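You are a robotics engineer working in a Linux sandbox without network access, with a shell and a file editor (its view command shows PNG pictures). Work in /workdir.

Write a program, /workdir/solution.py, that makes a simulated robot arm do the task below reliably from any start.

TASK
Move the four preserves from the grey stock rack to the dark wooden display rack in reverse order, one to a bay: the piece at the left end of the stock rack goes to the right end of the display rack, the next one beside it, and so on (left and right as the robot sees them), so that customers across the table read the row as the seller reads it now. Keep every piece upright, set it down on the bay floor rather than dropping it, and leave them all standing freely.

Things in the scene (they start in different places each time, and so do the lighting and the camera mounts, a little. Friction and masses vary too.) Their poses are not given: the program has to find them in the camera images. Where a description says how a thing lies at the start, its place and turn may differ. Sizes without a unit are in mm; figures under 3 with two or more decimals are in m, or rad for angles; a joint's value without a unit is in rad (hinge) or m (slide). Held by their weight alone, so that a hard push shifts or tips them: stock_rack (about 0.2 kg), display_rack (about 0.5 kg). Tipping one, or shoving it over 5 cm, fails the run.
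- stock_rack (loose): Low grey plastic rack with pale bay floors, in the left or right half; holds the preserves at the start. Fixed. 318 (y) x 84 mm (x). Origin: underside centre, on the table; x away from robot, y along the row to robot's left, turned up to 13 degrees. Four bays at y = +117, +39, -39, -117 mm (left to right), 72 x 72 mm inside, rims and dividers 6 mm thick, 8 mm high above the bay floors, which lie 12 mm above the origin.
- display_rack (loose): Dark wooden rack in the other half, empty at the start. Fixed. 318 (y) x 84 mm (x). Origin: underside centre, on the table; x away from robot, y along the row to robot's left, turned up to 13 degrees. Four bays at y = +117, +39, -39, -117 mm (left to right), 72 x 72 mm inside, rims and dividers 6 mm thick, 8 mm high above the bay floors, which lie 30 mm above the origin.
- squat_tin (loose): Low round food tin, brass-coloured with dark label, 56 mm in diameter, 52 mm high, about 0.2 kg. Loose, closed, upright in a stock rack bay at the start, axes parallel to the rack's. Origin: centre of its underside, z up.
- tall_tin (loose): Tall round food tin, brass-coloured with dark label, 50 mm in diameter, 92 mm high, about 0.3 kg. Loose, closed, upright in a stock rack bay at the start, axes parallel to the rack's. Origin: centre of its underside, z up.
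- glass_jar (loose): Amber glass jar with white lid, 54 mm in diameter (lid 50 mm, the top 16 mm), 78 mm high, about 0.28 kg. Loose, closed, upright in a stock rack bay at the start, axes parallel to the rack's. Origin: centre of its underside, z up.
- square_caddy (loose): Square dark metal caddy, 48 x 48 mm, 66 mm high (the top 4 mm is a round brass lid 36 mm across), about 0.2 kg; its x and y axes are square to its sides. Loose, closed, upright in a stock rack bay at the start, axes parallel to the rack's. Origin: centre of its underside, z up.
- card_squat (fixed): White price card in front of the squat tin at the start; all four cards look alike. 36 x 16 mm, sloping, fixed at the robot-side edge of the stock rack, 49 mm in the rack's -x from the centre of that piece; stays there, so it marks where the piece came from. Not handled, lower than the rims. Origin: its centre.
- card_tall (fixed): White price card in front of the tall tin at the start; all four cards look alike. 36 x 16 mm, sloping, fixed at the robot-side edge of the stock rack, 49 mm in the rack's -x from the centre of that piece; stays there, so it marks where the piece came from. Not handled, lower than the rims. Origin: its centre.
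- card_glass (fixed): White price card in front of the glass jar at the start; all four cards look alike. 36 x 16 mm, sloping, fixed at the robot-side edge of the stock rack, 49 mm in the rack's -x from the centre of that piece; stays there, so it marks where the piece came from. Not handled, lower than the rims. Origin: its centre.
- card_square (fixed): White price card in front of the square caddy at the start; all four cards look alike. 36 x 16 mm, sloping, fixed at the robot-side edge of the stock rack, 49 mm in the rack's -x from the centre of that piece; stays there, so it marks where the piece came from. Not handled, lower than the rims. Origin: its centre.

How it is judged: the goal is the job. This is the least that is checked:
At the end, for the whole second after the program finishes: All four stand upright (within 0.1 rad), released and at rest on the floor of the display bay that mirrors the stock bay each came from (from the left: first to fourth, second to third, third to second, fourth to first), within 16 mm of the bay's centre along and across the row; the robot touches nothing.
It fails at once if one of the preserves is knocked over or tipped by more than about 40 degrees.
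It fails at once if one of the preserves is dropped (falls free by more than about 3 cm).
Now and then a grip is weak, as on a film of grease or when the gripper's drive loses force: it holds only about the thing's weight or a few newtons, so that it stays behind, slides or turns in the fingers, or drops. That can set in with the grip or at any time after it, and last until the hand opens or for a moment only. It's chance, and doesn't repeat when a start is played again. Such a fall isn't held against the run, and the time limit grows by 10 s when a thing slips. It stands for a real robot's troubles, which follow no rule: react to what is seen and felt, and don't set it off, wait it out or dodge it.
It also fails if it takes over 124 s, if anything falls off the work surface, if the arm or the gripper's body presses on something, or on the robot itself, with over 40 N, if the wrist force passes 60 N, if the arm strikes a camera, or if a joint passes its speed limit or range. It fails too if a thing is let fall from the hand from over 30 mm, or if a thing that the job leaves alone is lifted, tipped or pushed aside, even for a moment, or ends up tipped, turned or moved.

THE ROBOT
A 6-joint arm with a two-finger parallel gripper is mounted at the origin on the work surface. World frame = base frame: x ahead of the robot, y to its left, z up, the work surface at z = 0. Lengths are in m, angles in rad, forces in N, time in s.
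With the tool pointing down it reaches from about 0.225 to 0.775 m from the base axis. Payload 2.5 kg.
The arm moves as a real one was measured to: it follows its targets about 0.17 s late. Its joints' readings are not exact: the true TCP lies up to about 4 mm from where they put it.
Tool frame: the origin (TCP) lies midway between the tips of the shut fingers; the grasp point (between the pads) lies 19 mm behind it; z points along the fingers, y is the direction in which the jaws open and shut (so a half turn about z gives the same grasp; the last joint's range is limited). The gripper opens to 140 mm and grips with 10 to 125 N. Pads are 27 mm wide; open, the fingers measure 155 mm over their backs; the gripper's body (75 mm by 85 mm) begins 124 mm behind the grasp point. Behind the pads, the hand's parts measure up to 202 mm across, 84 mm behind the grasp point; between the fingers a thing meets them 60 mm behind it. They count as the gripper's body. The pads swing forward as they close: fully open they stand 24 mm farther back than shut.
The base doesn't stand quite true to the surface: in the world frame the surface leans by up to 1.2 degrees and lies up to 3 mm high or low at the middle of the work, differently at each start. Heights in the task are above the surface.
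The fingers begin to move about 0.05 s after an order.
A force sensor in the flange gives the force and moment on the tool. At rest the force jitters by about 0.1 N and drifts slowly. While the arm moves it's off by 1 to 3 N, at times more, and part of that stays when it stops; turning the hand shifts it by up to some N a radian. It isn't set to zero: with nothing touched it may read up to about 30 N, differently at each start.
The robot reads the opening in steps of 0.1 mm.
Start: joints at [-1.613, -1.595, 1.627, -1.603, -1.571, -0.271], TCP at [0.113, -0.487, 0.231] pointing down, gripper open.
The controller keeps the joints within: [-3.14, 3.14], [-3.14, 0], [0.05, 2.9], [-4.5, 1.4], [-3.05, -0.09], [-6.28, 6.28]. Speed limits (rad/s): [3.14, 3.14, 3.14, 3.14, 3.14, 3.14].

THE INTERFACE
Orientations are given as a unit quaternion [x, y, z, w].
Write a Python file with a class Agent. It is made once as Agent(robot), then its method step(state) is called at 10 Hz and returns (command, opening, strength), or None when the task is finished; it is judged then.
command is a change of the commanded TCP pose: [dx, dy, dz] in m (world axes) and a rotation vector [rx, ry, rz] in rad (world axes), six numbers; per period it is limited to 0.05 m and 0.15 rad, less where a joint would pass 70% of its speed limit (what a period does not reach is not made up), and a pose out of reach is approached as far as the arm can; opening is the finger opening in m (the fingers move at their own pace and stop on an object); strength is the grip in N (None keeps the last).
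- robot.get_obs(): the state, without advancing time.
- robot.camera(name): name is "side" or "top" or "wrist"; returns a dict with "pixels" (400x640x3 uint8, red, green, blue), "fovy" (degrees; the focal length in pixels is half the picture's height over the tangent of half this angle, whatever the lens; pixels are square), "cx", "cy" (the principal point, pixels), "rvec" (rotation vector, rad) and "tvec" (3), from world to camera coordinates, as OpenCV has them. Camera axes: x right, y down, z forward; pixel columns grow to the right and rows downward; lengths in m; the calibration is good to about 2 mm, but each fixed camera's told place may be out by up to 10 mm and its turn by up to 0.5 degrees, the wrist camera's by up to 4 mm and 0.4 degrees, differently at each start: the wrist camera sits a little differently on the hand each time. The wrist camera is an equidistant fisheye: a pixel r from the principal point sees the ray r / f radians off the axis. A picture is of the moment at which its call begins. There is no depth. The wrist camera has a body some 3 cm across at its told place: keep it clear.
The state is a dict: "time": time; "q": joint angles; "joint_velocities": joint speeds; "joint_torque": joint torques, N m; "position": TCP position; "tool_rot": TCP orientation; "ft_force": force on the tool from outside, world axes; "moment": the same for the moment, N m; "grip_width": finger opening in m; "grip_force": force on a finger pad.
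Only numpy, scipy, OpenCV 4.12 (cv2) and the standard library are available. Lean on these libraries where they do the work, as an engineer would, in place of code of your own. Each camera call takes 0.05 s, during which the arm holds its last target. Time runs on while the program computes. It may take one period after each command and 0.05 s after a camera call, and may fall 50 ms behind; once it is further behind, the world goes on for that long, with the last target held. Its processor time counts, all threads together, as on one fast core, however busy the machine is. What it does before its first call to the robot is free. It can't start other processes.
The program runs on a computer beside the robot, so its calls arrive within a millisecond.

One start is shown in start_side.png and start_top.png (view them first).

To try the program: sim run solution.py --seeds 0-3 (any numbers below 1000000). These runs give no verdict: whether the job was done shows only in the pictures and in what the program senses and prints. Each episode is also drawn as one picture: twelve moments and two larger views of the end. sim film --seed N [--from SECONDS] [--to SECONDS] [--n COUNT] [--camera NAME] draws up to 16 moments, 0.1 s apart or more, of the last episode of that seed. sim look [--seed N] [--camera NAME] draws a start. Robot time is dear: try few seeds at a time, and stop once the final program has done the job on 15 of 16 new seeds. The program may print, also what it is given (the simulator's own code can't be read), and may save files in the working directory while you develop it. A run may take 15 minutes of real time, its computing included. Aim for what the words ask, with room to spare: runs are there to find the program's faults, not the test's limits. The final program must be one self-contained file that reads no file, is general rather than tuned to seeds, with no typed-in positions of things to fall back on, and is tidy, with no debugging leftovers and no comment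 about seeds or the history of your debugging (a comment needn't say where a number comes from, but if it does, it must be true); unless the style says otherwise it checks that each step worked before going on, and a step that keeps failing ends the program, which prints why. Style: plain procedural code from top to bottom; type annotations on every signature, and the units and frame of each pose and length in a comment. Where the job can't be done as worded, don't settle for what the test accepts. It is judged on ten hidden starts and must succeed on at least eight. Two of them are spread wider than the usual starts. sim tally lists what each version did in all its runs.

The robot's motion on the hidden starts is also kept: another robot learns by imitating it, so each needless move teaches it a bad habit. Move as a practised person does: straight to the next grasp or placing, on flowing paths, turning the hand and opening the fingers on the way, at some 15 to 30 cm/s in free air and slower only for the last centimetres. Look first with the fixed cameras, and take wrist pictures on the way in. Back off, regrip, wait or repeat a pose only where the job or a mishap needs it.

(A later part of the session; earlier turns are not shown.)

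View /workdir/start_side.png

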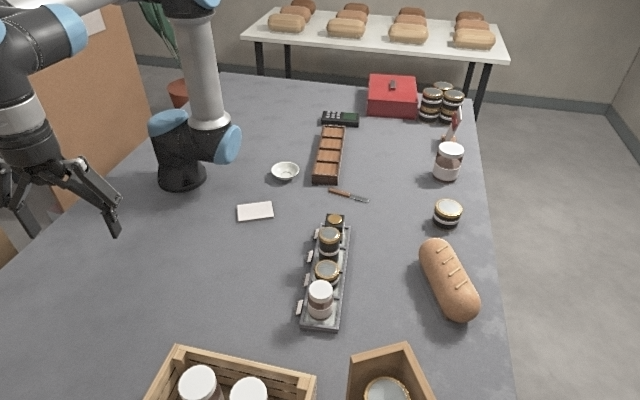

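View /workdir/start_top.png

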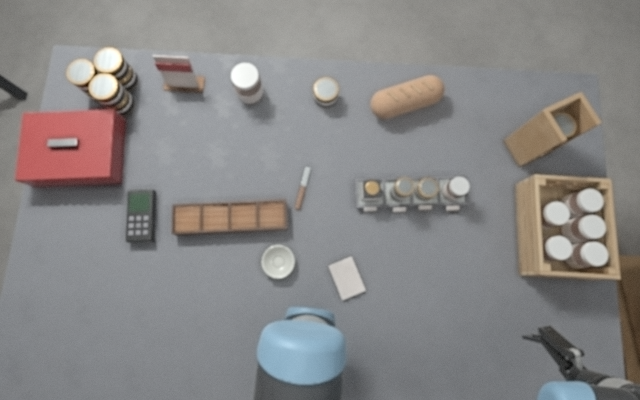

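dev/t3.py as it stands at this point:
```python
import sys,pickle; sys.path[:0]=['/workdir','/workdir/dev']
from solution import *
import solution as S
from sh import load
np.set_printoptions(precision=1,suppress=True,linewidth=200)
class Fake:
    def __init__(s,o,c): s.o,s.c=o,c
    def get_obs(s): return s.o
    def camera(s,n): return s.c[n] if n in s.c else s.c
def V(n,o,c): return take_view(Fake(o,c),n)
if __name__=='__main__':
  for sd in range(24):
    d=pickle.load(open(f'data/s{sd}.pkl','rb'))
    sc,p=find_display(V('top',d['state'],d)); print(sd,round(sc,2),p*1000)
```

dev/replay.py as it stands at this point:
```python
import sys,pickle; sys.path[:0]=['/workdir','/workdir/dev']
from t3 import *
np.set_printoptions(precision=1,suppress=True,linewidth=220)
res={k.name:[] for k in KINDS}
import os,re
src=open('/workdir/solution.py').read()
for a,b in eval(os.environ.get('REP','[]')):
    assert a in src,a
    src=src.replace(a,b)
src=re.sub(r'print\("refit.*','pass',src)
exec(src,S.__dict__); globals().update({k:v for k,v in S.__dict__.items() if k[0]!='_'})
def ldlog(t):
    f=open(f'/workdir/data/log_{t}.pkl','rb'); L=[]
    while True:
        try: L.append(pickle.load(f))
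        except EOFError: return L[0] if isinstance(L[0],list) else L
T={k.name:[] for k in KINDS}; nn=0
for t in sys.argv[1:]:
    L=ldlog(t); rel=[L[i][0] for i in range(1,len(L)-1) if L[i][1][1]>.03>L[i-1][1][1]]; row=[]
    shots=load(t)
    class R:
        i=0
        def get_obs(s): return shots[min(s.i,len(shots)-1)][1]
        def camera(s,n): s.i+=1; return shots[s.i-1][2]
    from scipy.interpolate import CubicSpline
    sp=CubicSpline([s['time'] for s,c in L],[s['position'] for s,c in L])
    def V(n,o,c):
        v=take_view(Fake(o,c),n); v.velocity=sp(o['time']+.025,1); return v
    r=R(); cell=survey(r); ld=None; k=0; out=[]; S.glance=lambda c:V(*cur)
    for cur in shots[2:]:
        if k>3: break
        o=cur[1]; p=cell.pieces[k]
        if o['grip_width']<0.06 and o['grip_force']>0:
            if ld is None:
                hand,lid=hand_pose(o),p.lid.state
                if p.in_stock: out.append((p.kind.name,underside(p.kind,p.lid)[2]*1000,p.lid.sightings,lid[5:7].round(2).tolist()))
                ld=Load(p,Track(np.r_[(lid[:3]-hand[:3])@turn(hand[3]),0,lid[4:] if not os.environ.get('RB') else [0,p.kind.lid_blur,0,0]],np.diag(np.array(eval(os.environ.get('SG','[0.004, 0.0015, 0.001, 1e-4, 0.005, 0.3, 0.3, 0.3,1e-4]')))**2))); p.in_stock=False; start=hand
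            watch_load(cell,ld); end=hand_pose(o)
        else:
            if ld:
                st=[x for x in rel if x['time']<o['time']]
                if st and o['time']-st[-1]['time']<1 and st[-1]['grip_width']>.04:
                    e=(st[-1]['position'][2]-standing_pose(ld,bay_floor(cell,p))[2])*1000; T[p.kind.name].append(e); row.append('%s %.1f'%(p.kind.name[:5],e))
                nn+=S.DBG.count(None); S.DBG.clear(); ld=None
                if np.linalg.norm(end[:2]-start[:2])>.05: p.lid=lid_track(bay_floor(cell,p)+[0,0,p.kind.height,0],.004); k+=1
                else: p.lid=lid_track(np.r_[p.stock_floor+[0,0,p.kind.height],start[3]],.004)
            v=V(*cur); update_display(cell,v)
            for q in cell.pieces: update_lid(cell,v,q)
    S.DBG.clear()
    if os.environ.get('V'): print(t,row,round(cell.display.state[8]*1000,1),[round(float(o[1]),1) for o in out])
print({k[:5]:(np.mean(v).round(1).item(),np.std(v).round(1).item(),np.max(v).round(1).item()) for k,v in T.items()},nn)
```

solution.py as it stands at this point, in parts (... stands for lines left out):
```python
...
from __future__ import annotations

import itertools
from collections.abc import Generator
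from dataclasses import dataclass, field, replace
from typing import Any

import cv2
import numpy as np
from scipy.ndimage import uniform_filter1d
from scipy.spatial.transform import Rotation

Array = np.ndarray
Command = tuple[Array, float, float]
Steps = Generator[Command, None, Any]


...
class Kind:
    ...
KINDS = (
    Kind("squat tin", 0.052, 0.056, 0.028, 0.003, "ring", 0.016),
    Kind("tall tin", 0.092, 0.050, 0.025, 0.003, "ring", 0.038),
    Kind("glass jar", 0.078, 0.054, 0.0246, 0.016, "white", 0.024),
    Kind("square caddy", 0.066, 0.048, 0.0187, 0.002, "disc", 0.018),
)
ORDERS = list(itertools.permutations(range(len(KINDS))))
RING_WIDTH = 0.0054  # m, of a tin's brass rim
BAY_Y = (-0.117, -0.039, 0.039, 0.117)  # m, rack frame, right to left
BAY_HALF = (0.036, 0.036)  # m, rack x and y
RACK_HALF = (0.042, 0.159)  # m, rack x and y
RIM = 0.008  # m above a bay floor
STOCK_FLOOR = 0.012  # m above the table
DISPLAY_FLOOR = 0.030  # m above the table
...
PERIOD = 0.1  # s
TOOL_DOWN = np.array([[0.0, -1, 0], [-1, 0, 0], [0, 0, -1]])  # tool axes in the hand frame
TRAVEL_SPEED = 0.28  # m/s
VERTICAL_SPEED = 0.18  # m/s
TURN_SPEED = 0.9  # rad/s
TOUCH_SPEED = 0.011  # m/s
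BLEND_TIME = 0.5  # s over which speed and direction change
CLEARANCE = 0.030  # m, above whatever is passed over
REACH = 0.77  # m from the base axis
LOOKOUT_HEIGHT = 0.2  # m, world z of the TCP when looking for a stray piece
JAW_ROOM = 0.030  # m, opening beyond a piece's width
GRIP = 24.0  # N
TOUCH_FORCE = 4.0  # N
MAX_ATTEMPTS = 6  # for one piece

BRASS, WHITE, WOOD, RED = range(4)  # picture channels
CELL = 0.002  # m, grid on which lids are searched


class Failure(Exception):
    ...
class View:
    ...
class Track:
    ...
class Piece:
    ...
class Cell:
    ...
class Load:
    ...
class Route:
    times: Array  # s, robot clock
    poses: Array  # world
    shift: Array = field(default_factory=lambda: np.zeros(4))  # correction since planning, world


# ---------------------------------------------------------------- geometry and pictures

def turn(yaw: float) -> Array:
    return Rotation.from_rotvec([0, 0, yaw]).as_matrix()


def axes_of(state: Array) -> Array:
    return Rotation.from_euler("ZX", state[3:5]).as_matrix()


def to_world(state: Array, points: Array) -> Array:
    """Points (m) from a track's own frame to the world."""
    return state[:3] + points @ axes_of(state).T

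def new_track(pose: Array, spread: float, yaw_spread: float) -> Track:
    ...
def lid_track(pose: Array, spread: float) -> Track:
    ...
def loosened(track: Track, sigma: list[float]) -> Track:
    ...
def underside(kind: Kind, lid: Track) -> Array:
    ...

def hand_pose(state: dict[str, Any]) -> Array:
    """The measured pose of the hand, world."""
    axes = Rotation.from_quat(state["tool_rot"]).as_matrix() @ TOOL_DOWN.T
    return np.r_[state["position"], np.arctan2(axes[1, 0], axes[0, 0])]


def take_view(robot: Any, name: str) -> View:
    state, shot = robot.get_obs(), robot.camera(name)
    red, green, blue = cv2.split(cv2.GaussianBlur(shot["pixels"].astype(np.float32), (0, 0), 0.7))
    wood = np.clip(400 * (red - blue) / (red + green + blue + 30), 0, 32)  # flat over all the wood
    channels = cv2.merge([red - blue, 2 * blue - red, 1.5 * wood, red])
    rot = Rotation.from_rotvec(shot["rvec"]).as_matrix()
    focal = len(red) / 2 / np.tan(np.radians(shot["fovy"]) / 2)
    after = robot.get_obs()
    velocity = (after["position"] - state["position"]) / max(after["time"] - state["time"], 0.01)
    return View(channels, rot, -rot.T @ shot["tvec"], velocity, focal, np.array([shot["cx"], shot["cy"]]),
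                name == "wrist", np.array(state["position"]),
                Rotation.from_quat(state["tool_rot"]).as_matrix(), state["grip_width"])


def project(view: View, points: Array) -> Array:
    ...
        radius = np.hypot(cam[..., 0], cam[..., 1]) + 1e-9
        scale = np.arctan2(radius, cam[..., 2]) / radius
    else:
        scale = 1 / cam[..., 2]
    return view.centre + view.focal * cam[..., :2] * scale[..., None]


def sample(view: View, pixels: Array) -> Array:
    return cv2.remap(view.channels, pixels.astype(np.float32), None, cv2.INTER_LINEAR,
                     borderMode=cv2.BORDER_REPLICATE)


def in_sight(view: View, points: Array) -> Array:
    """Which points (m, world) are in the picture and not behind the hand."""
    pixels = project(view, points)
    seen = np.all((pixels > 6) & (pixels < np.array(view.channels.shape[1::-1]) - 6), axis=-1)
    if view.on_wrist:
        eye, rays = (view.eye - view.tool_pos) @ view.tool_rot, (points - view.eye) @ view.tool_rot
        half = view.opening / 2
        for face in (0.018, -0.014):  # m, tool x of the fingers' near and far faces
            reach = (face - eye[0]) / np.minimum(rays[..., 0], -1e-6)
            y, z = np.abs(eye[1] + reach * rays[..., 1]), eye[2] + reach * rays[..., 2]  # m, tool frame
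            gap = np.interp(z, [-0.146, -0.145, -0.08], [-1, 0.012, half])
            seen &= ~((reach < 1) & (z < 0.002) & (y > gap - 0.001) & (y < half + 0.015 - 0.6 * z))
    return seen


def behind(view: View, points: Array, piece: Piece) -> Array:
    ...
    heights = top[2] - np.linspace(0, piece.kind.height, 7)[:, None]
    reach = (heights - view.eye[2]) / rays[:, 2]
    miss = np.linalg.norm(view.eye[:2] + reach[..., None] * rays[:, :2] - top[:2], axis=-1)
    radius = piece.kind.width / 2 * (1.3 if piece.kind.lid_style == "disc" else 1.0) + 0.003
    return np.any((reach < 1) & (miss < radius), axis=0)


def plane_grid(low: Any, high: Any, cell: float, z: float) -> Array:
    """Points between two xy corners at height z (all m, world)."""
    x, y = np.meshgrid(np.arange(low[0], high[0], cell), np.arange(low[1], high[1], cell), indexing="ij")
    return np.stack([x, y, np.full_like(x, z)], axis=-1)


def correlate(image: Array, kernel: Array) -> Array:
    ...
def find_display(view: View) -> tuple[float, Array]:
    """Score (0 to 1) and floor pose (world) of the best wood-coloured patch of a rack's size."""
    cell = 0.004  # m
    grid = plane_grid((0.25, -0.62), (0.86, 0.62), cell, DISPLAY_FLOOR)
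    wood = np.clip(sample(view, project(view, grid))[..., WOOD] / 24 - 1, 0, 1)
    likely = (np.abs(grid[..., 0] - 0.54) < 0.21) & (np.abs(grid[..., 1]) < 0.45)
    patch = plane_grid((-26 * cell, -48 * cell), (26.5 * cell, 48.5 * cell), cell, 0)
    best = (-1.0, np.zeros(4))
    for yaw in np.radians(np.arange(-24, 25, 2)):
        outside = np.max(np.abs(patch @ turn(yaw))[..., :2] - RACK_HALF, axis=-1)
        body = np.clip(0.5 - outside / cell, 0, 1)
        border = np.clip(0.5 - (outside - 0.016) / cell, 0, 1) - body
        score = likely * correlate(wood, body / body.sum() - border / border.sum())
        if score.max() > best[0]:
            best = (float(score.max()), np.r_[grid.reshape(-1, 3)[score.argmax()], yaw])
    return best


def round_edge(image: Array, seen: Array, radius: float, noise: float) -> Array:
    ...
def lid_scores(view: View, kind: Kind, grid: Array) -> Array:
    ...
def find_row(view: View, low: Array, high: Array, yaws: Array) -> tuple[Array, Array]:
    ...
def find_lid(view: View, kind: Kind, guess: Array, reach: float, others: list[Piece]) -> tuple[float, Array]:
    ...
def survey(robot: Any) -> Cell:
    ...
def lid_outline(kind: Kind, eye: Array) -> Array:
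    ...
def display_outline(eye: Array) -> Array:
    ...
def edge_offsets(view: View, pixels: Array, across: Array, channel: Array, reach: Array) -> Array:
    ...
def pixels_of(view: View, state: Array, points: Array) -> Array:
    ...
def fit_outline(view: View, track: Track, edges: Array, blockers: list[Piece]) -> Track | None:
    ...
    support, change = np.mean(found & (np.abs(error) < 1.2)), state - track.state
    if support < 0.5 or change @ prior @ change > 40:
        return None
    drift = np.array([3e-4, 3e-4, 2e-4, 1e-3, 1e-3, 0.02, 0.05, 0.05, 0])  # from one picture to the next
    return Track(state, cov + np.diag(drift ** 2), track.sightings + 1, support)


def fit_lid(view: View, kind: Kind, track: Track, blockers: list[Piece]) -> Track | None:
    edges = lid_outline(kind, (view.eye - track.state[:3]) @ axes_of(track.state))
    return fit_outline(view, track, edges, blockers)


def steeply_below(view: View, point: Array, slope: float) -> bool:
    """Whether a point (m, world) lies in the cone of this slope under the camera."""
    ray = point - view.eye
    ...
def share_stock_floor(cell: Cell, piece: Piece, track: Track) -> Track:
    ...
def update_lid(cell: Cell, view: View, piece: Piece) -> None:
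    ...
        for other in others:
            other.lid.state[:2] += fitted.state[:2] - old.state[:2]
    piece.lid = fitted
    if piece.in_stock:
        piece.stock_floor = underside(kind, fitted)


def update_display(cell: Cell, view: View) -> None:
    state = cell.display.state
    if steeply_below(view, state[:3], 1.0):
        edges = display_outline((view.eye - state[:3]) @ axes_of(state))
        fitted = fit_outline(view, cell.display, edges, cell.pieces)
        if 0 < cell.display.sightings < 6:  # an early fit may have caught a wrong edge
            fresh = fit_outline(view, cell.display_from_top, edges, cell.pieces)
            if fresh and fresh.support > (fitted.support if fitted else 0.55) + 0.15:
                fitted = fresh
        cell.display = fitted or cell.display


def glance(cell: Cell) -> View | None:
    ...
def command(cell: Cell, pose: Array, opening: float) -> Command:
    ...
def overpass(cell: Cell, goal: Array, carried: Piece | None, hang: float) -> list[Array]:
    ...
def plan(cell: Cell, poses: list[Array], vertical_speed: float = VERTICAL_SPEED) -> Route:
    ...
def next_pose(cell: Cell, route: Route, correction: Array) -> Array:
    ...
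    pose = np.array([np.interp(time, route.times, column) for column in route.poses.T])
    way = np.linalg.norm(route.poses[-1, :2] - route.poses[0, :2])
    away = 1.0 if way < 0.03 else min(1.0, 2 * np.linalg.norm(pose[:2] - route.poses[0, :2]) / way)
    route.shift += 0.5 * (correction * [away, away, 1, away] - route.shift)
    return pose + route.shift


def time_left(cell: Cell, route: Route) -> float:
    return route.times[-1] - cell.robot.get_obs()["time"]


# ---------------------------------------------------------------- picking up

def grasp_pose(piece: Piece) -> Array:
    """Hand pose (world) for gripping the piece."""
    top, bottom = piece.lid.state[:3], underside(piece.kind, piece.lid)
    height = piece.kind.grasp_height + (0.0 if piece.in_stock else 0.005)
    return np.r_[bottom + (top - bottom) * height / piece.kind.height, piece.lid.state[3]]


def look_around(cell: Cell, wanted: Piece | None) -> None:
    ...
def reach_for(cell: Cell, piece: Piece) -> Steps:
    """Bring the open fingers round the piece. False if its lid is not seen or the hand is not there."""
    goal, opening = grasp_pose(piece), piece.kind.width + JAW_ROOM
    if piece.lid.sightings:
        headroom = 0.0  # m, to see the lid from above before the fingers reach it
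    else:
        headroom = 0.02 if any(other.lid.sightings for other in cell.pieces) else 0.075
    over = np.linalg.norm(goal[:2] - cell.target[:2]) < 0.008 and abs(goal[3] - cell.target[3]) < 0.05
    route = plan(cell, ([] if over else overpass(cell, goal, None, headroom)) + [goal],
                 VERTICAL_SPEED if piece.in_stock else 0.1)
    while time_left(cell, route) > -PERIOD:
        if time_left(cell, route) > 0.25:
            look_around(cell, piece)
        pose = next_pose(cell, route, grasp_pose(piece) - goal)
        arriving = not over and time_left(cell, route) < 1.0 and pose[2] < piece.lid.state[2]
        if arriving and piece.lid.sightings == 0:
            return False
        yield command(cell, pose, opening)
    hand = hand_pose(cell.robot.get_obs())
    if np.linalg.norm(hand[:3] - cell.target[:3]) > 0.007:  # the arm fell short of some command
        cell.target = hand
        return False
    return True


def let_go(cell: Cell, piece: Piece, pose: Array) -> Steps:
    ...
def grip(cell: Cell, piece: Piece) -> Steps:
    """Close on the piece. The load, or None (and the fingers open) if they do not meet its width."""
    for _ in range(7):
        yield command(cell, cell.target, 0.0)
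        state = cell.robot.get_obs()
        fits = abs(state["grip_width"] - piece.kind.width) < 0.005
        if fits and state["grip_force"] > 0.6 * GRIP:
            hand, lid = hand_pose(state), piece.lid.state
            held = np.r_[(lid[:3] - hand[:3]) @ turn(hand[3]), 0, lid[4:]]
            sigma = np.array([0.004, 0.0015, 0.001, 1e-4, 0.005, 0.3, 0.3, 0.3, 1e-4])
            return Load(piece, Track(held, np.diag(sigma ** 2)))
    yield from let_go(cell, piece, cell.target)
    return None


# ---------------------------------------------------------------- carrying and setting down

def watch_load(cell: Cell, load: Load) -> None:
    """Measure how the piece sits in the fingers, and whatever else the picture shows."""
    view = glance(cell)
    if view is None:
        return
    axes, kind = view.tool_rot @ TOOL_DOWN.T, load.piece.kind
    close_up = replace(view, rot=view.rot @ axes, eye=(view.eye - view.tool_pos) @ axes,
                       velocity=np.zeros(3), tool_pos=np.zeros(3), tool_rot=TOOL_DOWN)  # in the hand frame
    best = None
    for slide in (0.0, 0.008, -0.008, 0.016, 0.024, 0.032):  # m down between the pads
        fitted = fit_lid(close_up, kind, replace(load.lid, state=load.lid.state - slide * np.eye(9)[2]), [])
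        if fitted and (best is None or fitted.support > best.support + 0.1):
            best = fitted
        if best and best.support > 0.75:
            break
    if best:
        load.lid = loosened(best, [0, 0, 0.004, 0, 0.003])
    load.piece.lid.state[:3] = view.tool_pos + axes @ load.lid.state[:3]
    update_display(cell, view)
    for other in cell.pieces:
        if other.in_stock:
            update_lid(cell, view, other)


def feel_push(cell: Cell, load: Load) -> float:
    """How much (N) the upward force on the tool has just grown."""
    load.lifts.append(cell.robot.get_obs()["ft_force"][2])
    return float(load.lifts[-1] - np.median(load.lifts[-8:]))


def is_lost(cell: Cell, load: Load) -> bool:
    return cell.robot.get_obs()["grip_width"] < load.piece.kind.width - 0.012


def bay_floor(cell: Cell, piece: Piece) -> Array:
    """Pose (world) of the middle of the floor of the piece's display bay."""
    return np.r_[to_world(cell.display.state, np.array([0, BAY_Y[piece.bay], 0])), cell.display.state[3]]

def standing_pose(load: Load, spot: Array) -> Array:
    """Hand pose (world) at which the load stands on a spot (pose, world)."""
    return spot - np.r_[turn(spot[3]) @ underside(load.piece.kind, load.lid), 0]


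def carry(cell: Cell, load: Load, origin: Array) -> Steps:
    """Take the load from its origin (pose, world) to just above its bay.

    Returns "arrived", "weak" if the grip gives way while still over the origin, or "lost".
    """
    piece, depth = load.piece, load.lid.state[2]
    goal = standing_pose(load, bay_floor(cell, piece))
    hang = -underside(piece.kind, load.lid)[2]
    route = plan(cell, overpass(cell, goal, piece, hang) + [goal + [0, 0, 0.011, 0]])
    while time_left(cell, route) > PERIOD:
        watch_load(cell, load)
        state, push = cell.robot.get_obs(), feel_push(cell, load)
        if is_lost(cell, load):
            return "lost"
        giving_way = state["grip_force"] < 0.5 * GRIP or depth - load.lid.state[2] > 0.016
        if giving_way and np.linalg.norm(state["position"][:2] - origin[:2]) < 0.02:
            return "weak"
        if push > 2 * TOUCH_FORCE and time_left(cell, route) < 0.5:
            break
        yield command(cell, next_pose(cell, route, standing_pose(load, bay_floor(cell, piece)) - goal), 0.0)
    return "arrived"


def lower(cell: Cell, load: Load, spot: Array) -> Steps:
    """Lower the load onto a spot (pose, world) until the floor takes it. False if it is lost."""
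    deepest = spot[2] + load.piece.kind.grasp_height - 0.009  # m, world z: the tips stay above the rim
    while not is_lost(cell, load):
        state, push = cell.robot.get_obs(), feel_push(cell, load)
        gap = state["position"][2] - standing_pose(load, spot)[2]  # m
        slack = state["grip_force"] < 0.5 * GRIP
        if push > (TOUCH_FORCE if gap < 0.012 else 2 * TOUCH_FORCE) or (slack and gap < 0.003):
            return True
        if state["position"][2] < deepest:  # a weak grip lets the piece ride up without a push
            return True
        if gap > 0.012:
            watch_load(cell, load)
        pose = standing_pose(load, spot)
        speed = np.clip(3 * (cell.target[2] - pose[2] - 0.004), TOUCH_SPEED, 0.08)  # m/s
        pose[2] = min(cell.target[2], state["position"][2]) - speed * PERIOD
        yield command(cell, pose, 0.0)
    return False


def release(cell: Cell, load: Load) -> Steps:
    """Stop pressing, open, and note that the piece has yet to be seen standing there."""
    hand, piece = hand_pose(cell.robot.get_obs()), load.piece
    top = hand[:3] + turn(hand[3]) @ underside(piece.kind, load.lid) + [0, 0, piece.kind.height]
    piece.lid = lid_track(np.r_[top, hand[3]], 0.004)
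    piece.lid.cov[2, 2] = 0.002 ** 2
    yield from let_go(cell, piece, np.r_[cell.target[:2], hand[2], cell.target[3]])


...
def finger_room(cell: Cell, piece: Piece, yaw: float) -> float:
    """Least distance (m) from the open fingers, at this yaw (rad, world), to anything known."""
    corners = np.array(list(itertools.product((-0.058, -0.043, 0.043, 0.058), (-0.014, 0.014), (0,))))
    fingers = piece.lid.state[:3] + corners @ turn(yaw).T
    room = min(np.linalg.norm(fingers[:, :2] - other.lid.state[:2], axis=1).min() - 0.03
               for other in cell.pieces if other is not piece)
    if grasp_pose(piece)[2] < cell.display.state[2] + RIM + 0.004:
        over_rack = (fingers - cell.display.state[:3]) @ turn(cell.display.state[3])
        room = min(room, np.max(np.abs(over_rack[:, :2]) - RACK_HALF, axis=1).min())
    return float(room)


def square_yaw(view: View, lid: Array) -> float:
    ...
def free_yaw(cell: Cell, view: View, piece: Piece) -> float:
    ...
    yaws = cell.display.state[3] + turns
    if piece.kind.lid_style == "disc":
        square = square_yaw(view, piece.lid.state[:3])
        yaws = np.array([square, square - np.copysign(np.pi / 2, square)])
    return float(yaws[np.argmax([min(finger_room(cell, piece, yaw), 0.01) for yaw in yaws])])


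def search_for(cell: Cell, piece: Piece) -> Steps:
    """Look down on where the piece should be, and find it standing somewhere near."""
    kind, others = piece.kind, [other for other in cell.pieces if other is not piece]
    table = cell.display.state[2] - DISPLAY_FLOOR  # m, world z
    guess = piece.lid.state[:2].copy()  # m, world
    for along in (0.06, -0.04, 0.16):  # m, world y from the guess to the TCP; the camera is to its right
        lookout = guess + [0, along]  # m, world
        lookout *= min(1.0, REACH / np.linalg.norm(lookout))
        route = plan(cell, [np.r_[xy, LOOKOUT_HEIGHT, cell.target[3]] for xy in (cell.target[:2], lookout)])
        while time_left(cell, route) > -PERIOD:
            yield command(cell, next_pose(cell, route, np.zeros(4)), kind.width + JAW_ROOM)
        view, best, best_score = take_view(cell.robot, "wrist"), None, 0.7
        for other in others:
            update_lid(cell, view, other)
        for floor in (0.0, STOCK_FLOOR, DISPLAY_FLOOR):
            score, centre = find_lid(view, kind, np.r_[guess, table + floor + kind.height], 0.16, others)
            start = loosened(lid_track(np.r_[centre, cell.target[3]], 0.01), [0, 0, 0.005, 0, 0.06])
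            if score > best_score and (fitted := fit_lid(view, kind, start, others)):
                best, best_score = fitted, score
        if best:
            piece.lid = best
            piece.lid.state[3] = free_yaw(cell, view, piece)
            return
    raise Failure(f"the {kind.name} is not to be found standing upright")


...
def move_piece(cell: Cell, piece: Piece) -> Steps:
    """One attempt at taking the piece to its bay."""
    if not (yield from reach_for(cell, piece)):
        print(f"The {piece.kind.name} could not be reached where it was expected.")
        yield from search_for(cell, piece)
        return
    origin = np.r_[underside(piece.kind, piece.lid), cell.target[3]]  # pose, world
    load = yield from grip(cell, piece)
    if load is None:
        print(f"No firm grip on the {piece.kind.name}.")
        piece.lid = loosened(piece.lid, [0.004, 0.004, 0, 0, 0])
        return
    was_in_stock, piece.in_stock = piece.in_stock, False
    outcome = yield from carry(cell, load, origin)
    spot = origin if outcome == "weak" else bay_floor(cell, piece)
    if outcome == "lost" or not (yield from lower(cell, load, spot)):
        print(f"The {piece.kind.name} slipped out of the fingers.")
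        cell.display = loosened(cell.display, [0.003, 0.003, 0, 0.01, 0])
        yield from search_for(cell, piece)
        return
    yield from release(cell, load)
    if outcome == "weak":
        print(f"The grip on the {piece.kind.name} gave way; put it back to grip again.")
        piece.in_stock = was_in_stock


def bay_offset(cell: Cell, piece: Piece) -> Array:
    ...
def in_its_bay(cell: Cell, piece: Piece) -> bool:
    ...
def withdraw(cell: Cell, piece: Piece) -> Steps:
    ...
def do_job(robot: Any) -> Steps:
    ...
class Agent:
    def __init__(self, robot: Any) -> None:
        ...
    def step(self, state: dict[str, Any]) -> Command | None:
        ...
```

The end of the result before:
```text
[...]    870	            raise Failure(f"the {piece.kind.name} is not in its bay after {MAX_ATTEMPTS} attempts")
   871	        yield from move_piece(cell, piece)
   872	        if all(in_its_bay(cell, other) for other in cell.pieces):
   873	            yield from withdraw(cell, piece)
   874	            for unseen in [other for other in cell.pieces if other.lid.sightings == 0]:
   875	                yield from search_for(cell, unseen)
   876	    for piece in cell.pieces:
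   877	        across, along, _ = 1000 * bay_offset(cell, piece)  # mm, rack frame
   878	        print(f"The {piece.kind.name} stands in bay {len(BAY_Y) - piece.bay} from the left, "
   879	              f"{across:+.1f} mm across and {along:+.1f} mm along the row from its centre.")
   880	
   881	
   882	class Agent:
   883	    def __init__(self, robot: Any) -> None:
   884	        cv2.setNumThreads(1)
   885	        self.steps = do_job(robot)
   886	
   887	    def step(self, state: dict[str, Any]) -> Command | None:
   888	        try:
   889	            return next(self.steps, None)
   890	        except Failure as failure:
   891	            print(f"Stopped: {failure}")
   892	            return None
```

```bash
cd /workdir; python3 - <<'E'
s=open('solution.py').read()
def rep(a,b):
    global s
    assert a in s,a
    s=s.replace(a,b)
rep('''def watch_load(''','''def slipped(lid: Track, slide: float, swing: float) -> Track:
    """The held lid (hand frame) after sliding down (m) and swinging (rad) between the pads."""
    state = lid.state.copy()
    state[2] -= slide
    state[1] -= np.sin(swing) * (state[2] - PAD_CENTRE)
    state[4] += swing
    return replace(lid, state=state)


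def watch_load(''')
rep('''    for slide in (0.0, 0.008, -0.008, 0.016, 0.024, 0.032):  # m down between the pads
        fitted = fit_lid(close_up, kind, replace(load.lid, state=load.lid.state - slide * np.eye(9)[2]), [])
''','''    for slide, swing in SLIPS:
        fitted = fit_lid(close_up, kind, slipped(load.lid, slide, swing), [])
''')
rep("MAX_ATTEMPTS = 6","""PAD_CENTRE = 0.019  # m, hand z
SLIPS = ([(slide, 0.0) for slide in (0.0, 0.008, -0.008, 0.016, 0.024, 0.032)]  # m and rad, tried in turn
         + list(itertools.product((0.0, 0.012), (0.15, -0.15))))
MAX_ATTEMPTS = 6""")
rep('''    deepest = spot[2] + load.piece.kind.grasp_height - 0.009  # m, world z: the tips stay above the rim
''','')
rep('''        if state["position"][2] < deepest:  # a weak grip lets the piece ride up without a push
            return True
''','''        if gap < -0.010 or state["position"][2] < spot[2] + RIM:  # it rides up in a weak grip, unfelt
            return True
''')
rep('''    Returns "arrived", "weak" if the grip gives way while still over the origin, or "lost".
''','''    Returns "arrived", "weak" if the grip gives way while still over the origin, "lost", or "unseen"
    if the wrist camera has not made out the display rack by the time the hand is to go down.
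''')
rep('''        if push > 2 * TOUCH_FORCE and time_left(cell, route) < 0.5:
            break
''','''        if time_left(cell, route) < 0.5 and cell.display.sightings == 0:
            return "unseen"
        if time_left(cell, route) < 0.5 and push > 2 * TOUCH_FORCE:
            break
''')
rep('''def search_for(''','''def lookout_route(cell: Cell, place: Array) -> Route:
    """A route straight up and then over to a place (m, world xy), or as near as the arm reaches."""
    place = place * min(1.0, REACH / np.linalg.norm(place))
    return plan(cell, [np.r_[xy, LOOKOUT_HEIGHT, cell.target[3]] for xy in (cell.target[:2], place)])


def inspect_display(cell: Cell, load: Load) -> Steps:
    """Measure the display rack from higher up, where the load hides none of it."""
    route = lookout_route(cell, to_world(cell.display.state, np.array([0, 0.19, 0]))[:2])
    while time_left(cell, route) > -PERIOD:
        watch_load(cell, load)
        yield command(cell, next_pose(cell, route, np.zeros(4)), 0.0)
    if cell.display.sightings == 0:
        raise Failure("the wrist camera cannot make out the display rack")


def search_for(''')
rep('''        lookout = guess + [0, along]  # m, world
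        lookout *= min(1.0, REACH / np.linalg.norm(lookout))
        route = plan(cell, [np.r_[xy, LOOKOUT_HEIGHT, cell.target[3]] for xy in (cell.target[:2], lookout)])
''','''        route = lookout_route(cell, guess + [0, along])
''')
rep('''    spot = origin if''','''    if outcome == "unseen":
        yield from inspect_display(cell, load)
        outcome = yield from carry(cell, load, origin)
    spot = origin if''')
rep("when looking for a stray piece","when it has to look for something")
rep('''def turn(yaw: float) -> Array:
''','''def turn(yaw: float) -> Array:
    """The rotation by yaw (rad) about z."""
''')
rep('''def axes_of(state: Array) -> Array:
''','''def axes_of(state: Array) -> Array:
    """The rotation from a track's own frame to the world."""
''')
rep('''def take_view(robot: Any, name: str) -> View:
''','''def take_view(robot: Any, name: str) -> View:
    """A picture from the named camera, with where it and the hand were (m, world)."""
''')
rep('''def sample(view: View, pixels: Array) -> Array:
''','''def sample(view: View, pixels: Array) -> Array:
    """All channels at a two-dimensional array of pixel positions."""
''')
rep('''        half = view.opening / 2
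''','''        half = view.opening / 2  # m
''')
rep('''def is_lost(cell: Cell, load: Load) -> bool:
''','''def is_lost(cell: Cell, load: Load) -> bool:
    """Whether the fingers have closed to well under the piece's width (m)."""
''')
rep('''def fit_lid(view: View, kind: Kind, track: Track, blockers: list[Piece]) -> Track | None:
''','''def fit_lid(view: View, kind: Kind, track: Track, blockers: list[Piece]) -> Track | None:
    """The lid's track updated with this picture, or None."""
''')
rep('''def update_display(cell: Cell, view: View) -> None:
''','''def update_display(cell: Cell, view: View) -> None:
    """Refine the display rack's pose (world) if the picture shows enough of it."""
''')
rep('''def time_left(cell: Cell, route: Route) -> float:
''','''def time_left(cell: Cell, route: Route) -> float:
    """Time (s) until the route's last pose is commanded."""
''')
rep('''    grid = plane_grid((0.25, -0.62), (0.86, 0.62), cell, DISPLAY_FLOOR)
''','''    grid = plane_grid((0.25, -0.62), (0.86, 0.62), cell, DISPLAY_FLOOR)  # m, world: the table ahead
''')
rep("(np.abs(grid[..., 1]) < 0.45)\n","(np.abs(grid[..., 1]) < 0.45)  # where the arm can work\n")
rep("48.5 * cell), cell, 0)\n","48.5 * cell), cell, 0)  # m, about a centre\n")
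rep('''    goal, opening = grasp_pose(piece), piece.kind.width + JAW_ROOM
''','''    goal, opening = grasp_pose(piece), piece.kind.width + JAW_ROOM  # pose, world; m
''')
rep('''    piece, depth = load.piece, load.lid.state[2]
    goal = standing_pose(load, bay_floor(cell, piece))
    hang = -underside(piece.kind, load.lid)[2]
''','''    piece, depth = load.piece, load.lid.state[2]  # m, hand z of the lid as gripped
    goal = standing_pose(load, bay_floor(cell, piece))  # world
    hang = -underside(piece.kind, load.lid)[2]  # m below the TCP
''')
rep("0, lid[4:]]\n","0, lid[4:]]  # track state, hand frame\n")
rep("+ [0, 0, piece.kind.height]\n    piece.lid = lid_track","+ [0, 0, piece.kind.height]  # m, world\n    piece.lid = lid_track")
rep('''    corners = np.array(list(itertools.product((-0.058, -0.043, 0.043, 0.058), (-0.014, 0.014), (0,))))
    fingers = piece.lid.state[:3] + corners @ turn(yaw).T
''','''    corners = list(itertools.product((-0.058, -0.043, 0.043, 0.058), (-0.014, 0.014), (0,)))  # m, hand frame
    fingers = piece.lid.state[:3] + corners @ turn(yaw).T  # m, world
''')
rep("+ (0.0 if piece.in_stock else 0.005)\n","+ (0.0 if piece.in_stock else 0.005)  # m; a stray may stand by a rim\n")
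rep('''def plane_grid(low: Any, high: Any,''','''def plane_grid(low: ArrayLike, high: ArrayLike,''')
rep("import numpy as np\n","import numpy as np\nfrom numpy.typing import ArrayLike\n")
open('solution.py','w').write(s)
s=open('dev/replay.py').read()
s=s.replace("nn+=S.DBG.count(None); S.DBG.clear(); ld=None","row.append('tilt %.2f sup %.2f'%(ld.lid.state[4],ld.lid.support)); ld=None").replace("    S.DBG.clear()\n","")
open('dev/replay.py','w').write(s)
E
awk 'length>112{print FILENAME": "FNR": "length}' solution.py; sed -n 320,640p solution.py
export OMP_NUM_THREADS=1; (V=1 python3 dev/replay.py 0 1 2 4 7 8 9 10 11 > /tmp/a) & (V=1 python3 dev/replay.py 12 13 14 15 18 19 20 >/tmp/b) & wait; cat /tmp/a /tmp/b
```

```bash
cd /workdir; cat > dev/t4.py <<'E'
import sys; sys.path[:0]=['/workdir','/workdir/dev']
from t3 import *
for sd in range(24):
    d=pickle.load(open(f'data/s{sd}.pkl','rb')); r=Fake(d['state'],d); c=survey(r)
    top=V('top',d['state'],d); o=np.sort(np.array([0.04,-0.45])*np.sign(c.display.state[1]))
    s,p=find_row(top,np.array([.33,o[0]]),np.array([.74,o[1]]),np.radians(np.arange(-22,23,2)))
    print(sd,tuple(KINDS.index(p.kind) for p in c.pieces),ORDERS[s.argmax()],np.sort(s)[::-1][:2].round(2).tolist())
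for t,tm in(('3',26.5),):
  for n,o,c in load(t):
    if n=='wrist' and tm<o['time']<29: print(o['time'],square_yaw(V(n,o,c),np.array([.4769,.1397,.1026])))
E
python3 dev/t4.py
```

```text
    pad = np.round(margin / CELL).astype(int)
    rows, columns = np.array(maps[0].shape) - 2 * pad
    scores, poses = np.full(len(ORDERS), -np.inf), np.zeros((len(ORDERS), 4))
    for yaw in yaws:
        starts = pad + np.round(np.outer(BAY_Y, turn(yaw)[:2, 1]) / CELL).astype(int)
        cuts = [[m[i:i + rows:2, j:j + columns:2].copy() for m in maps] for i, j in starts]
        for n, order in enumerate(ORDERS):
            total = sum(cuts[bay][k] for bay, k in enumerate(order))
            if total.max() > scores[n]:
                i, j = pad + 2 * np.array(np.unravel_index(total.argmax(), total.shape))
                scores[n], poses[n] = total.max(), np.r_[grid[i, j], yaw]
    return scores, poses


def find_lid(view: View, kind: Kind, guess: Array, reach: float, others: list[Piece]) -> tuple[float, Array]:
    """Score and centre of the best lid at the height of the guess (m, world), within reach (m) of it."""
    pad = 18  # cells
    grid = plane_grid(guess[:2] - reach - pad * CELL, guess[:2] + reach + pad * CELL, CELL, guess[2])
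    scores = lid_scores(view, kind, grid)[pad:-pad, pad:-pad].ravel()
    best = np.argsort(-scores)[:300]
    scores, centres = scores[best], grid[pad:-pad, pad:-pad].reshape(-1, 3)[best]
    for other in others:
        apart = np.linalg.norm(project(view, centres) - project(view, other.lid.state[:3]), axis=1)  # pixels
        scores[apart < 20] = 0
    return float(scores.max()), centres[scores.argmax()]


def survey(robot: Any) -> Cell:
    """Find the racks and the order of the pieces with the fixed cameras."""
    top, side = take_view(robot, "top"), take_view(robot, "side")
    score, display = find_display(top)
    if score < 0.35:
        raise Failure("the display rack is not to be seen")
    other_half = np.sort(np.array([0.04, -0.45]) * np.sign(display[1]))  # m, world y
    scores, poses = find_row(top, np.array([0.33, other_half[0]]), np.array([0.74, other_half[1]]),
                             np.radians(np.arange(-22, 23, 2)))
    if scores.max() < 1.6:
        raise Failure("the row of preserves is not to be seen")
    stock = poses[scores.argmax()]
    scores += find_row(side, stock[:2] - 0.04, stock[:2] + 0.04, stock[3] + np.radians([-2, 0, 2]))[0]
    stock, pieces = poses[scores.argmax()], []
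    for bay, k in enumerate(ORDERS[scores.argmax()]):
        lid = stock + np.r_[turn(stock[3]) @ [0, BAY_Y[bay], KINDS[k].height], 0]
        pieces.append(Piece(KINDS[k], len(BAY_Y) - 1 - bay, lid_track(lid, 0.01)))
    return Cell(robot, hand_pose(robot.get_obs()), new_track(display, 0.012, 0.025),
                new_track(display, 0.012, 0.025), pieces)


# ---------------------------------------------------------------- fitting outlines

def lid_outline(kind: Kind, eye: Array) -> Array:
    """A lid's edges as seen from the eye (m, lid frame).

    One row per point: place (m, lid frame), the direction in which the picture darkens, the channel
    for finding it, the channel for measuring it, and its group.
    """
    angle = np.linspace(0, 2 * np.pi, 48, endpoint=False)
    outward = np.c_[np.cos(angle), np.sin(angle), np.zeros(48)]
    rim, facing = kind.lid_radius * outward, outward @ eye > kind.lid_radius
    rim[facing, 2] = -kind.lid_band
    channel = WHITE if kind.lid_style == "white" else BRASS
    edges = np.c_[rim, outward, np.tile([channel, channel, 0], (48, 1))]
    if kind.lid_style == "ring":
        inner = (kind.lid_radius - RING_WIDTH) * outward
        edges = np.r_[edges, np.c_[inner, -outward, np.tile([BRASS, BRASS, 1], (48, 1))]]
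    return edges


def display_outline(eye: Array) -> Array:
    """The display rack's edges that shadows leave in place, laid out as in lid_outline.

    These are its silhouette and the upper edges of those inner walls that face the eye (m, rack
    frame, from the floor's centre).
    """
    edges = []
    boxes = [(0.0, RACK_HALF)] + [(y, BAY_HALF) for y in BAY_Y]
    for (y, half), axis, sign in itertools.product(boxes, (0, 1), (-1, 1)):
        outward = sign * np.eye(3)[axis]
        middle = np.array([0, y, RIM]) + half[axis] * outward
        slant = (eye - middle) @ outward / eye[2]
        if half == RACK_HALF and slant > 0:
            middle[2], rest = -DISPLAY_FLOOR, [*outward, WOOD, WOOD, 1]
        elif half == RACK_HALF:
            rest = [*outward, WOOD, BRASS, 0]
        elif slant < -0.15:
            rest = [*-outward, -1, RED, 2]
        else:
            continue
        span = half[1 - axis] - 0.008
        count = 16 if half == RACK_HALF and axis == 1 else int(span / 0.004)
        edges += [[*(middle + s * np.eye(3)[1 - axis]), *rest] for s in np.linspace(-span, span, count)]
    return np.array(edges)


def edge_offsets(view: View, pixels: Array, across: Array, channel: Array, reach: Array) -> Array:
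    """How far (pixels) along `across` the picture falls most steeply; NaN if not within reach."""
    steps = np.arange(-np.ceil(reach.max()) - 1, reach.max() + 1.6, 0.5)
    rows = np.arange(len(pixels))
    profile = sample(view, pixels[:, None] + steps[:, None] * across[:, None])[rows, :, channel]
    fall, steps = profile[:, :-2] - profile[:, 2:], steps[2:-2]
    crest = fall[:, 1:-1] * (fall[:, 1:-1] >= np.maximum(fall[:, :-2], fall[:, 2:]))
    distance = np.abs(steps) / reach[:, None]
    rating = crest * np.exp(-0.5 * distance ** 2) * (distance <= 1)
    peak = rating.argmax(axis=1)
    before, at, after = (fall[rows, peak + i] for i in range(3))
    offset = steps[peak] + 0.25 * (after - before) / np.maximum(2 * at - before - after, 1e-6)
    return np.where(rating[rows, peak] > 3.5, offset, np.nan)


def pixels_of(view: View, state: Array, points: Array) -> Array:
    """Where points (m, a track's own frame) show in the picture."""
    return project(view, to_world(state, points) + state[8] * view.velocity)


def fit_outline(view: View, track: Track, edges: Array, blockers: list[Piece]) -> Track | None:
    """The track updated with the edges in this picture; None if too few of them are found."""
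    points = to_world(track.state, edges[:, :3])
    seen = in_sight(view, points)
    for piece in blockers:
        seen &= ~behind(view, points, piece)
    if seen.sum() < 0.3 * len(edges):
        return None
    local, darker = edges[seen, :3], edges[seen, 3:6]
    coarse, fine, group = edges[seen, 6:].astype(int).T
    state, cov, prior = track.state.copy(), track.cov, np.linalg.inv(track.cov)
    for channel in (coarse, coarse, fine, fine):
        pixels = pixels_of(view, state, local)
        along = pixels_of(view, state, local + 1e-3 * np.cross([0, 0, 1], darker)) - pixels
        across = along[:, ::-1] * [-1, 1] / np.linalg.norm(along, axis=1, keepdims=True)
        moved = np.array([pixels_of(view, state + nudge, local) for nudge in 1e-4 * np.eye(len(state))])
        jacobian = np.sum((moved - pixels) * across, axis=2).T / 1e-4
        jacobian[:, 5:8] = np.eye(3)[group]
        doubt = np.sqrt(np.sum(jacobian @ cov * jacobian, axis=1))  # pixels
        reach = np.clip(2.5 + 2 * doubt, 3, 25)
        offset = edge_offsets(view, pixels, across, channel, reach) - state[5 + group]
        found = np.isfinite(offset) & (channel >= 0) & ((coarse >= 0) | (doubt < 1.5))
        offset, error = np.nan_to_num(offset), np.nan_to_num(offset)
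        for share in (1.0, 0.5, 0.25, 0.15):  # reweighted least squares, ever stricter with outliers
            weight = found / (1 + (error / np.maximum(share * reach, 1.5)) ** 2) ** 2 / 2.0 ** 2
            cov = np.linalg.inv(prior + jacobian.T @ (weight[:, None] * jacobian))
            change = cov @ (jacobian.T @ (weight * offset) + prior @ (track.state - state))
            error = offset - jacobian @ change
        state += change
    support, change = np.mean(found & (np.abs(error) < 1.2)), state - track.state
    if support < 0.5 or change @ prior @ change > 40:
        return None
    drift = np.array([3e-4, 3e-4, 2e-4, 1e-3, 1e-3, 0.02, 0.05, 0.05, 0])  # from one picture to the next
    return Track(state, cov + np.diag(drift ** 2), track.sightings + 1, support)


def fit_lid(view: View, kind: Kind, track: Track, blockers: list[Piece]) -> Track | None:
    """The lid's track updated with this picture, or None."""
    edges = lid_outline(kind, (view.eye - track.state[:3]) @ axes_of(track.state))
    return fit_outline(view, track, edges, blockers)


def steeply_below(view: View, point: Array, slope: float) -> bool:
    """Whether a point (m, world) lies in the cone of this slope under the camera."""
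    ray = point - view.eye
    return bool(np.hypot(ray[0], ray[1]) < -slope * ray[2])


def share_stock_floor(cell: Cell, piece: Piece, track: Track) -> Track:
    """The track with its height taken from the nearest place where the stock rack has been measured."""
    floors = [other.stock_floor for other in cell.pieces if other.stock_floor is not None]
    if not (piece.in_stock and floors):
        return track
    distances = [np.linalg.norm(floor[:2] - track.state[:2]) for floor in floors]
    state, cov = track.state.copy(), track.cov.copy()
    state[2] = floors[np.argmin(distances)][2] + piece.kind.height
    cov[2, 2] = 0.001 ** 2 + (0.012 * min(distances)) ** 2
    return Track(state, cov)


def update_lid(cell: Cell, view: View, piece: Piece) -> None:
    """Refine a standing piece's lid, searching for it if it is new or not where it was."""
    kind, old = piece.kind, piece.lid
    others = [other for other in cell.pieces if other is not piece]
    if not (steeply_below(view, old.state[:3], 0.7) and in_sight(view, old.state[None, :3])[0]):
        return
    fitted = fit_lid(view, kind, old, others) if old.sightings else None
    if fitted is None:
        start = loosened(old, [0.01, 0.01, 0, 0, 0]) if old.sightings else share_stock_floor(cell, piece, old)
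        score, centre = find_lid(view, kind, start.state[:3], 0.028, others)
        if score < (0.8 if old.sightings else 0.55):
            return
        fitted = fit_lid(view, kind, replace(start, state=np.r_[centre, start.state[3:]]), others)
    if fitted is None:
        return
    if all(other.stock_floor is None for other in cell.pieces):  # the top camera's error is common to all
        for other in others:
            other.lid.state[:2] += fitted.state[:2] - old.state[:2]
    piece.lid = fitted
    if piece.in_stock:
        piece.stock_floor = underside(kind, fitted)


def update_display(cell: Cell, view: View) -> None:
    """Refine the display rack's pose (world) if the picture shows enough of it."""
    state = cell.display.state
    if steeply_below(view, state[:3], 1.0):
        edges = display_outline((view.eye - state[:3]) @ axes_of(state))
        fitted = fit_outline(view, cell.display, edges, cell.pieces)
        if 0 < cell.display.sightings < 6:  # an early fit may have caught a wrong edge
            fresh = fit_outline(view, cell.display_from_top, edges, cell.pieces)
            if fresh and fresh.support > (fitted.support if fitted else 0.55) + 0.15:
                fitted = fresh
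        cell.display = fitted or cell.display


def glance(cell: Cell) -> View | None:
    """A wrist picture, unless there was one just now."""
    now = cell.robot.get_obs()["time"]
    if now - cell.last_look < 2.2 * PERIOD:
        return None
    cell.last_look = now
    return take_view(cell.robot, "wrist")


# ---------------------------------------------------------------- moving

def command(cell: Cell, pose: Array, opening: float) -> Command:
    """The command that takes the hand toward a pose (world) and the fingers toward an opening (m)."""
    change = pose - cell.target
    change /= max(1.0, np.linalg.norm(change[:3]) / 0.048, abs(change[3]) / 0.14)
    cell.target = cell.target + change
    return np.r_[change[:3], 0, 0, change[3]], opening, GRIP


def overpass(cell: Cell, goal: Array, carried: Piece | None, hang: float) -> list[Array]:
    """Poses (world) of the lowest straight arch from the hand to above the goal pose (world).

    hang (m) is how far the lowest part of the hand or its load is below the TCP.
    """
    share = np.linspace(0, 1, 81)
    line = cell.target + share[:, None] * (goal - cell.target)
    need = np.full(len(share), cell.display.state[2] + RIM)
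    for piece in cell.pieces:
        if piece is not carried:
            near = np.linalg.norm(line[:, :2] - piece.lid.state[:2], axis=1) < 0.072
            need[near] = np.maximum(need[near], piece.lid.state[2])
    line[:, 2] = need + CLEARANCE + hang
    line[0, 2] = max(line[0, 2], cell.target[2])
    corners = [0]
    while corners[-1] < len(share) - 1:  # upper hull of the heights
        i = corners[-1]
        slope = (line[i + 1:, 2] - line[i, 2]) / (share[i + 1:] - share[i])
        corners.append(i + 1 + int(np.flatnonzero(slope > slope.max() - 1e-9)[-1]))
    return list(line[corners])


def plan(cell: Cell, poses: list[Array], vertical_speed: float = VERTICAL_SPEED) -> Route:
    """A smooth timed route from the hand through the poses (world); vertical_speed in m/s."""
    poses = np.array([cell.target, *poses])
    legs = np.diff(poses, axis=0)
    spans = np.hypot(np.hypot(legs[:, 0], legs[:, 1]) / TRAVEL_SPEED, legs[:, 2] / vertical_speed)
    spans = np.maximum(spans, np.abs(legs[:, 3]) / TURN_SPEED) + 1e-6
    stamps = np.r_[0, np.cumsum(spans)] + BLEND_TIME / 2
    times = np.arange(0, stamps[-1] + BLEND_TIME / 2 + 0.02, 0.01)
    path = np.stack([np.interp(times, stamps, column) for column in poses.T], axis=1)
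    path = uniform_filter1d(path, round(BLEND_TIME / 0.01), axis=0, mode="nearest")
    return Route(cell.robot.get_obs()["time"] + times, path)


def next_pose(cell: Cell, route: Route, correction: Array) -> Array:
    """Where (world) the route is a period from now, eased over by a correction (world) of its end."""
    time = cell.robot.get_obs()["time"] + PERIOD
    pose = np.array([np.interp(time, route.times, column) for column in route.poses.T])
    way = np.linalg.norm(route.poses[-1, :2] - route.poses[0, :2])
    away = 1.0 if way < 0.03 else min(1.0, 2 * np.linalg.norm(pose[:2] - route.poses[0, :2]) / way)
    route.shift += 0.5 * (correction * [away, away, 1, away] - route.shift)
    return pose + route.shift


def time_left(cell: Cell, route: Route) -> float:
    """Time (s) until the route's last pose is commanded."""
    return route.times[-1] - cell.robot.get_obs()["time"]


# ---------------------------------------------------------------- picking up

def grasp_pose(piece: Piece) -> Array:
    """Hand pose (world) for gripping the piece."""
    top, bottom = piece.lid.state[:3], underside(piece.kind, piece.lid)
    height = piece.kind.grasp_height + (0.0 if piece.in_stock else 0.005)  # m; a stray may stand by a rim
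    return np.r_[bottom + (top - bottom) * height / piece.kind.height, piece.lid.state[3]]


def look_around(cell: Cell, wanted: Piece | None) -> None:
    """Take a wrist picture if something that needs measuring is near the hand, and use it."""
    places = [p.lid.state[:2] for p in cell.pieces if p is wanted or p.lid.sightings < 3]
    if cell.display.sightings < 6:
        places.append(cell.display.state[:2])
    hand = cell.robot.get_obs()["position"]
    if any(np.linalg.norm(place - hand[:2]) < 0.2 for place in places) and (view := glance(cell)):
        update_display(cell, view)
        for piece in cell.pieces:
            update_lid(cell, view, piece)


def reach_for(cell: Cell, piece: Piece) -> Steps:
    """Bring the open fingers round the piece. False if its lid is not seen or the hand is not there."""
    goal, opening = grasp_pose(piece), piece.kind.width + JAW_ROOM  # pose, world; m
    if piece.lid.sightings:
        headroom = 0.0  # m, to see the lid from above before the fingers reach it
    else:
        headroom = 0.02 if any(other.lid.sightings for other in cell.pieces) else 0.075
    over = np.linalg.norm(goal[:2] - cell.target[:2]) < 0.008 and abs(goal[3] - cell.target[3]) < 0.05
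    route = plan(cell, ([] if over else overpass(cell, goal, None, headroom)) + [goal],
                 VERTICAL_SPEED if piece.in_stock else 0.1)
    while time_left(cell, route) > -PERIOD:
        if time_left(cell, route) > 0.25:
            look_around(cell, piece)
        pose = next_pose(cell, route, grasp_pose(piece) - goal)
        arriving = not over and time_left(cell, route) < 1.0 and pose[2] < piece.lid.state[2]
        if arriving and piece.lid.sightings == 0:
            return False
        yield command(cell, pose, opening)
    hand = hand_pose(cell.robot.get_obs())
    if np.linalg.norm(hand[:3] - cell.target[:3]) > 0.007:  # the arm fell short of some command
        cell.target = hand
0 ['squar -2.4', 'tilt -0.00 sup 1.00', 'tall  -2.0', 'tilt 0.01 sup 0.91', 'glass -1.7', 'tilt 0.00 sup 0.98', 'tilt 0.02 sup 0.92'] 0.9 [18.2, 19.5, 19.6, 20.7]
1 ['glass -2.3', 'tilt -0.00 sup 0.81', 'squar -1.3', 'tilt -0.01 sup 1.00', 'squat -0.5', 'tilt 0.01 sup 0.92', 'tilt 0.01 sup 0.86'] -0.2 [11.8, 11.6, 12.2, 12.5]
2 ['tall  1.1', 'tilt 0.02 sup 0.90', 'tilt 0.00 sup 1.00', 'squar 4.2', 'tilt 0.01 sup 1.00', 'squat 1.2', 'tilt 0.03 sup 0.93', 'tilt -0.00 sup 0.88'] 5.4 [12.8, 16.8, 16.6, 16.4]
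4 ['squat -2.5', 'tilt 0.01 sup 0.90', 'tall  -0.5', 'tilt 0.00 sup 0.93', 'glass -3.2', 'tilt -0.30 sup 0.71', 'tilt -0.01 sup 1.00'] 0.4 [10.3, 11.6, 10.6, 10.9]
7 ['glass -3.3', 'tilt 0.00 sup 0.50', 'squat -0.9', 'tilt 0.02 sup 0.82', 'squar -0.8', 'tilt -0.01 sup 1.00', 'tilt 0.02 sup 0.96'] -0.6 [7.3, 10.9, 13.4, 14.5]
8 ['squar 1.9', 'tilt -0.00 sup 1.00', 'glass 1.9', 'tilt -0.00 sup 0.83', 'tall  1.2', 'tilt 0.01 sup 0.86', 'tilt 0.02 sup 0.92'] 4.4 [10.5, 11.6, 11.8, 12.2]
9 ['tall  -3.7', 'tilt 0.01 sup 0.96', 'squar -1.2', 'tilt -0.00 sup 1.00', 'glass -1.8', 'tilt -0.01 sup 0.92', 'tilt 0.00 sup 0.97'] 4.9 [15.4, 15.0, 14.1, 13.5]
10 ['glass -2.1', 'tilt 0.00 sup 0.96', 'squat -0.7', 'tilt 0.01 sup 0.91', 'tall  -0.9', 'tilt 0.00 sup 0.89', 'tilt -0.12 sup 1.00'] 0.1 [11.9, 13.7, 13.1, 13.5]
11 ['tall  4.6', 'tilt 0.01 sup 0.89', 'glass 4.3', 'tilt -0.15 sup 0.79', 'squat 3.6', 'tilt 0.00 sup 0.79', 'tilt -0.01 sup 1.00'] 9.8 [7.0, 9.3, 8.3, 7.7]
{'squat': (0.1, 1.9, 3.6), 'tall ': (-0.0, 2.5, 4.6), 'glass': (-1.0, 2.5, 4.3), 'squar': (0.1, 2.2, 4.2)} 0
12 ['squar -0.9', 'tilt 0.00 sup 1.00', 'glass 0.0', 'tilt -0.00 sup 1.00', 'tall  -1.2', 'tilt 0.01 sup 0.92', 'tilt 0.02 sup 0.95'] 0.3 [22.1, 20.8, 19.7, 19.1]
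13 ['squar 1.4', 'tilt 0.01 sup 1.00', 'glass -0.9', 'tilt -0.00 sup 0.94', 'tilt 0.01 sup 0.95', 'tall  0.5', 'tilt 0.01 sup 1.00', 'tilt 0.03 sup 1.00'] 0.1 [12.0, 11.4, 13.0, 13.3]
14 ['squar -0.3', 'tilt -0.01 sup 1.00', 'tall  -1.2', 'tilt 0.01 sup 0.89', 'glass -2.2', 'tilt -0.01 sup 0.85', 'tilt 0.01 sup 0.91'] -0.3 [17.2, 14.7, 14.2, 12.5]
15 ['tall  -1.7', 'tilt 0.01 sup 0.85', 'squar 0.5', 'tilt 0.00 sup 1.00', 'squat -0.4', 'tilt 0.02 sup 0.84', 'glass -1.6', 'tilt 0.00 sup 0.77'] 10.0 [13.4, 17.5, 17.4, 17.7]
18 ['glass -1.2', 'tilt -0.00 sup 0.60', 'squar 0.6', 'tilt -0.01 sup 1.00', 'squat 0.5', 'tilt 0.01 sup 0.91', 'tall  3.2', 'tilt 0.00 sup 0.88'] 5.4 [17.4, 17.8, 18.2, 18.4]
19 ['glass 0.6', 'tilt 0.00 sup 0.98', 'squat -1.7', 'tilt 0.03 sup 0.90', 'tall  -2.3', 'tilt 0.02 sup 0.86', 'squar -5.1', 'tilt 0.00 sup 1.00'] 12.5 [10.3, 11.8, 12.0, 12.9]
20 ['squar -4.0', 'tilt -0.01 sup 1.00', 'tall  -2.5', 'tilt 0.01 sup 0.89', 'squat -2.4', 'tilt 0.01 sup 0.89', 'glass -2.6', 'tilt -0.00 sup 0.92'] -0.6 [14.1, 15.4, 15.0, 15.2]
{'squat': (-1.0, 1.1, 0.5), 'tall ': (-0.7, 1.8, 3.2), 'glass': (-1.1, 1.0, 0.6), 'squar': (-1.1, 2.3, 1.4)} 0
```

```text
0 (3, 1, 2, 0) (3, 1, 2, 0) [3.26, 2.58]
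1 (2, 3, 0, 1) (2, 3, 0, 1) [3.18, 2.91]
2 (1, 3, 0, 2) (1, 3, 0, 2) [3.31, 2.61]
3 (2, 1, 3, 0) (2, 1, 3, 0) [3.05, 2.72]
4 (0, 1, 2, 3) (0, 1, 2, 3) [2.88, 2.3]
5 (0, 1, 3, 2) (0, 1, 3, 2) [3.06, 2.42]
6 (2, 3, 1, 0) (2, 3, 1, 0) [2.62, 2.09]
7 (2, 0, 3, 1) (2, 0, 3, 1) [3.21, 2.7]
8 (3, 2, 1, 0) (3, 2, 1, 0) [2.75, 2.23]
9 (1, 3, 2, 0) (1, 3, 2, 0) [2.94, 2.4]
10 (2, 0, 1, 3) (2, 0, 1, 3) [3.08, 2.24]
11 (1, 2, 0, 3) (1, 2, 0, 3) [2.86, 2.24]
12 (3, 2, 1, 0) (3, 2, 1, 0) [3.05, 2.46]
13 (3, 2, 1, 0) (3, 2, 1, 0) [2.96, 2.72]
14 (3, 1, 2, 0) (3, 1, 2, 0) [3.28, 2.56]
15 (1, 3, 0, 2) (1, 3, 0, 2) [3.17, 2.56]
16 (0, 1, 3, 2) (0, 1, 3, 2) [3.29, 2.66]
17 (3, 2, 1, 0) (3, 2, 1, 0) [3.19, 2.48]
18 (2, 3, 0, 1) (2, 3, 0, 1) [2.91, 2.39]
19 (2, 0, 1, 3) (2, 0, 1, 3) [3.04, 2.54]
20 (3, 1, 0, 2) (3, 1, 0, 2) [2.96, 2.41]
21 (3, 1, 2, 0) (3, 1, 2, 0) [3.26, 2.69]
22 (2, 0, 1, 3) (2, 0, 1, 3) [3.28, 2.59]
23 (1, 0, 2, 3) (1, 0, 2, 3) [2.99, 2.4]
26.825 -0.5551122426986694
26.875 -0.5633715391159058
27.125 -0.5567657947540283
27.375 -0.5521823167800903
27.625 -0.5480544567108154
27.875 -0.5382404327392578
28.125 -0.530798077583313
28.375 -0.5115042924880981
28.625 -0.5056256055831909
```

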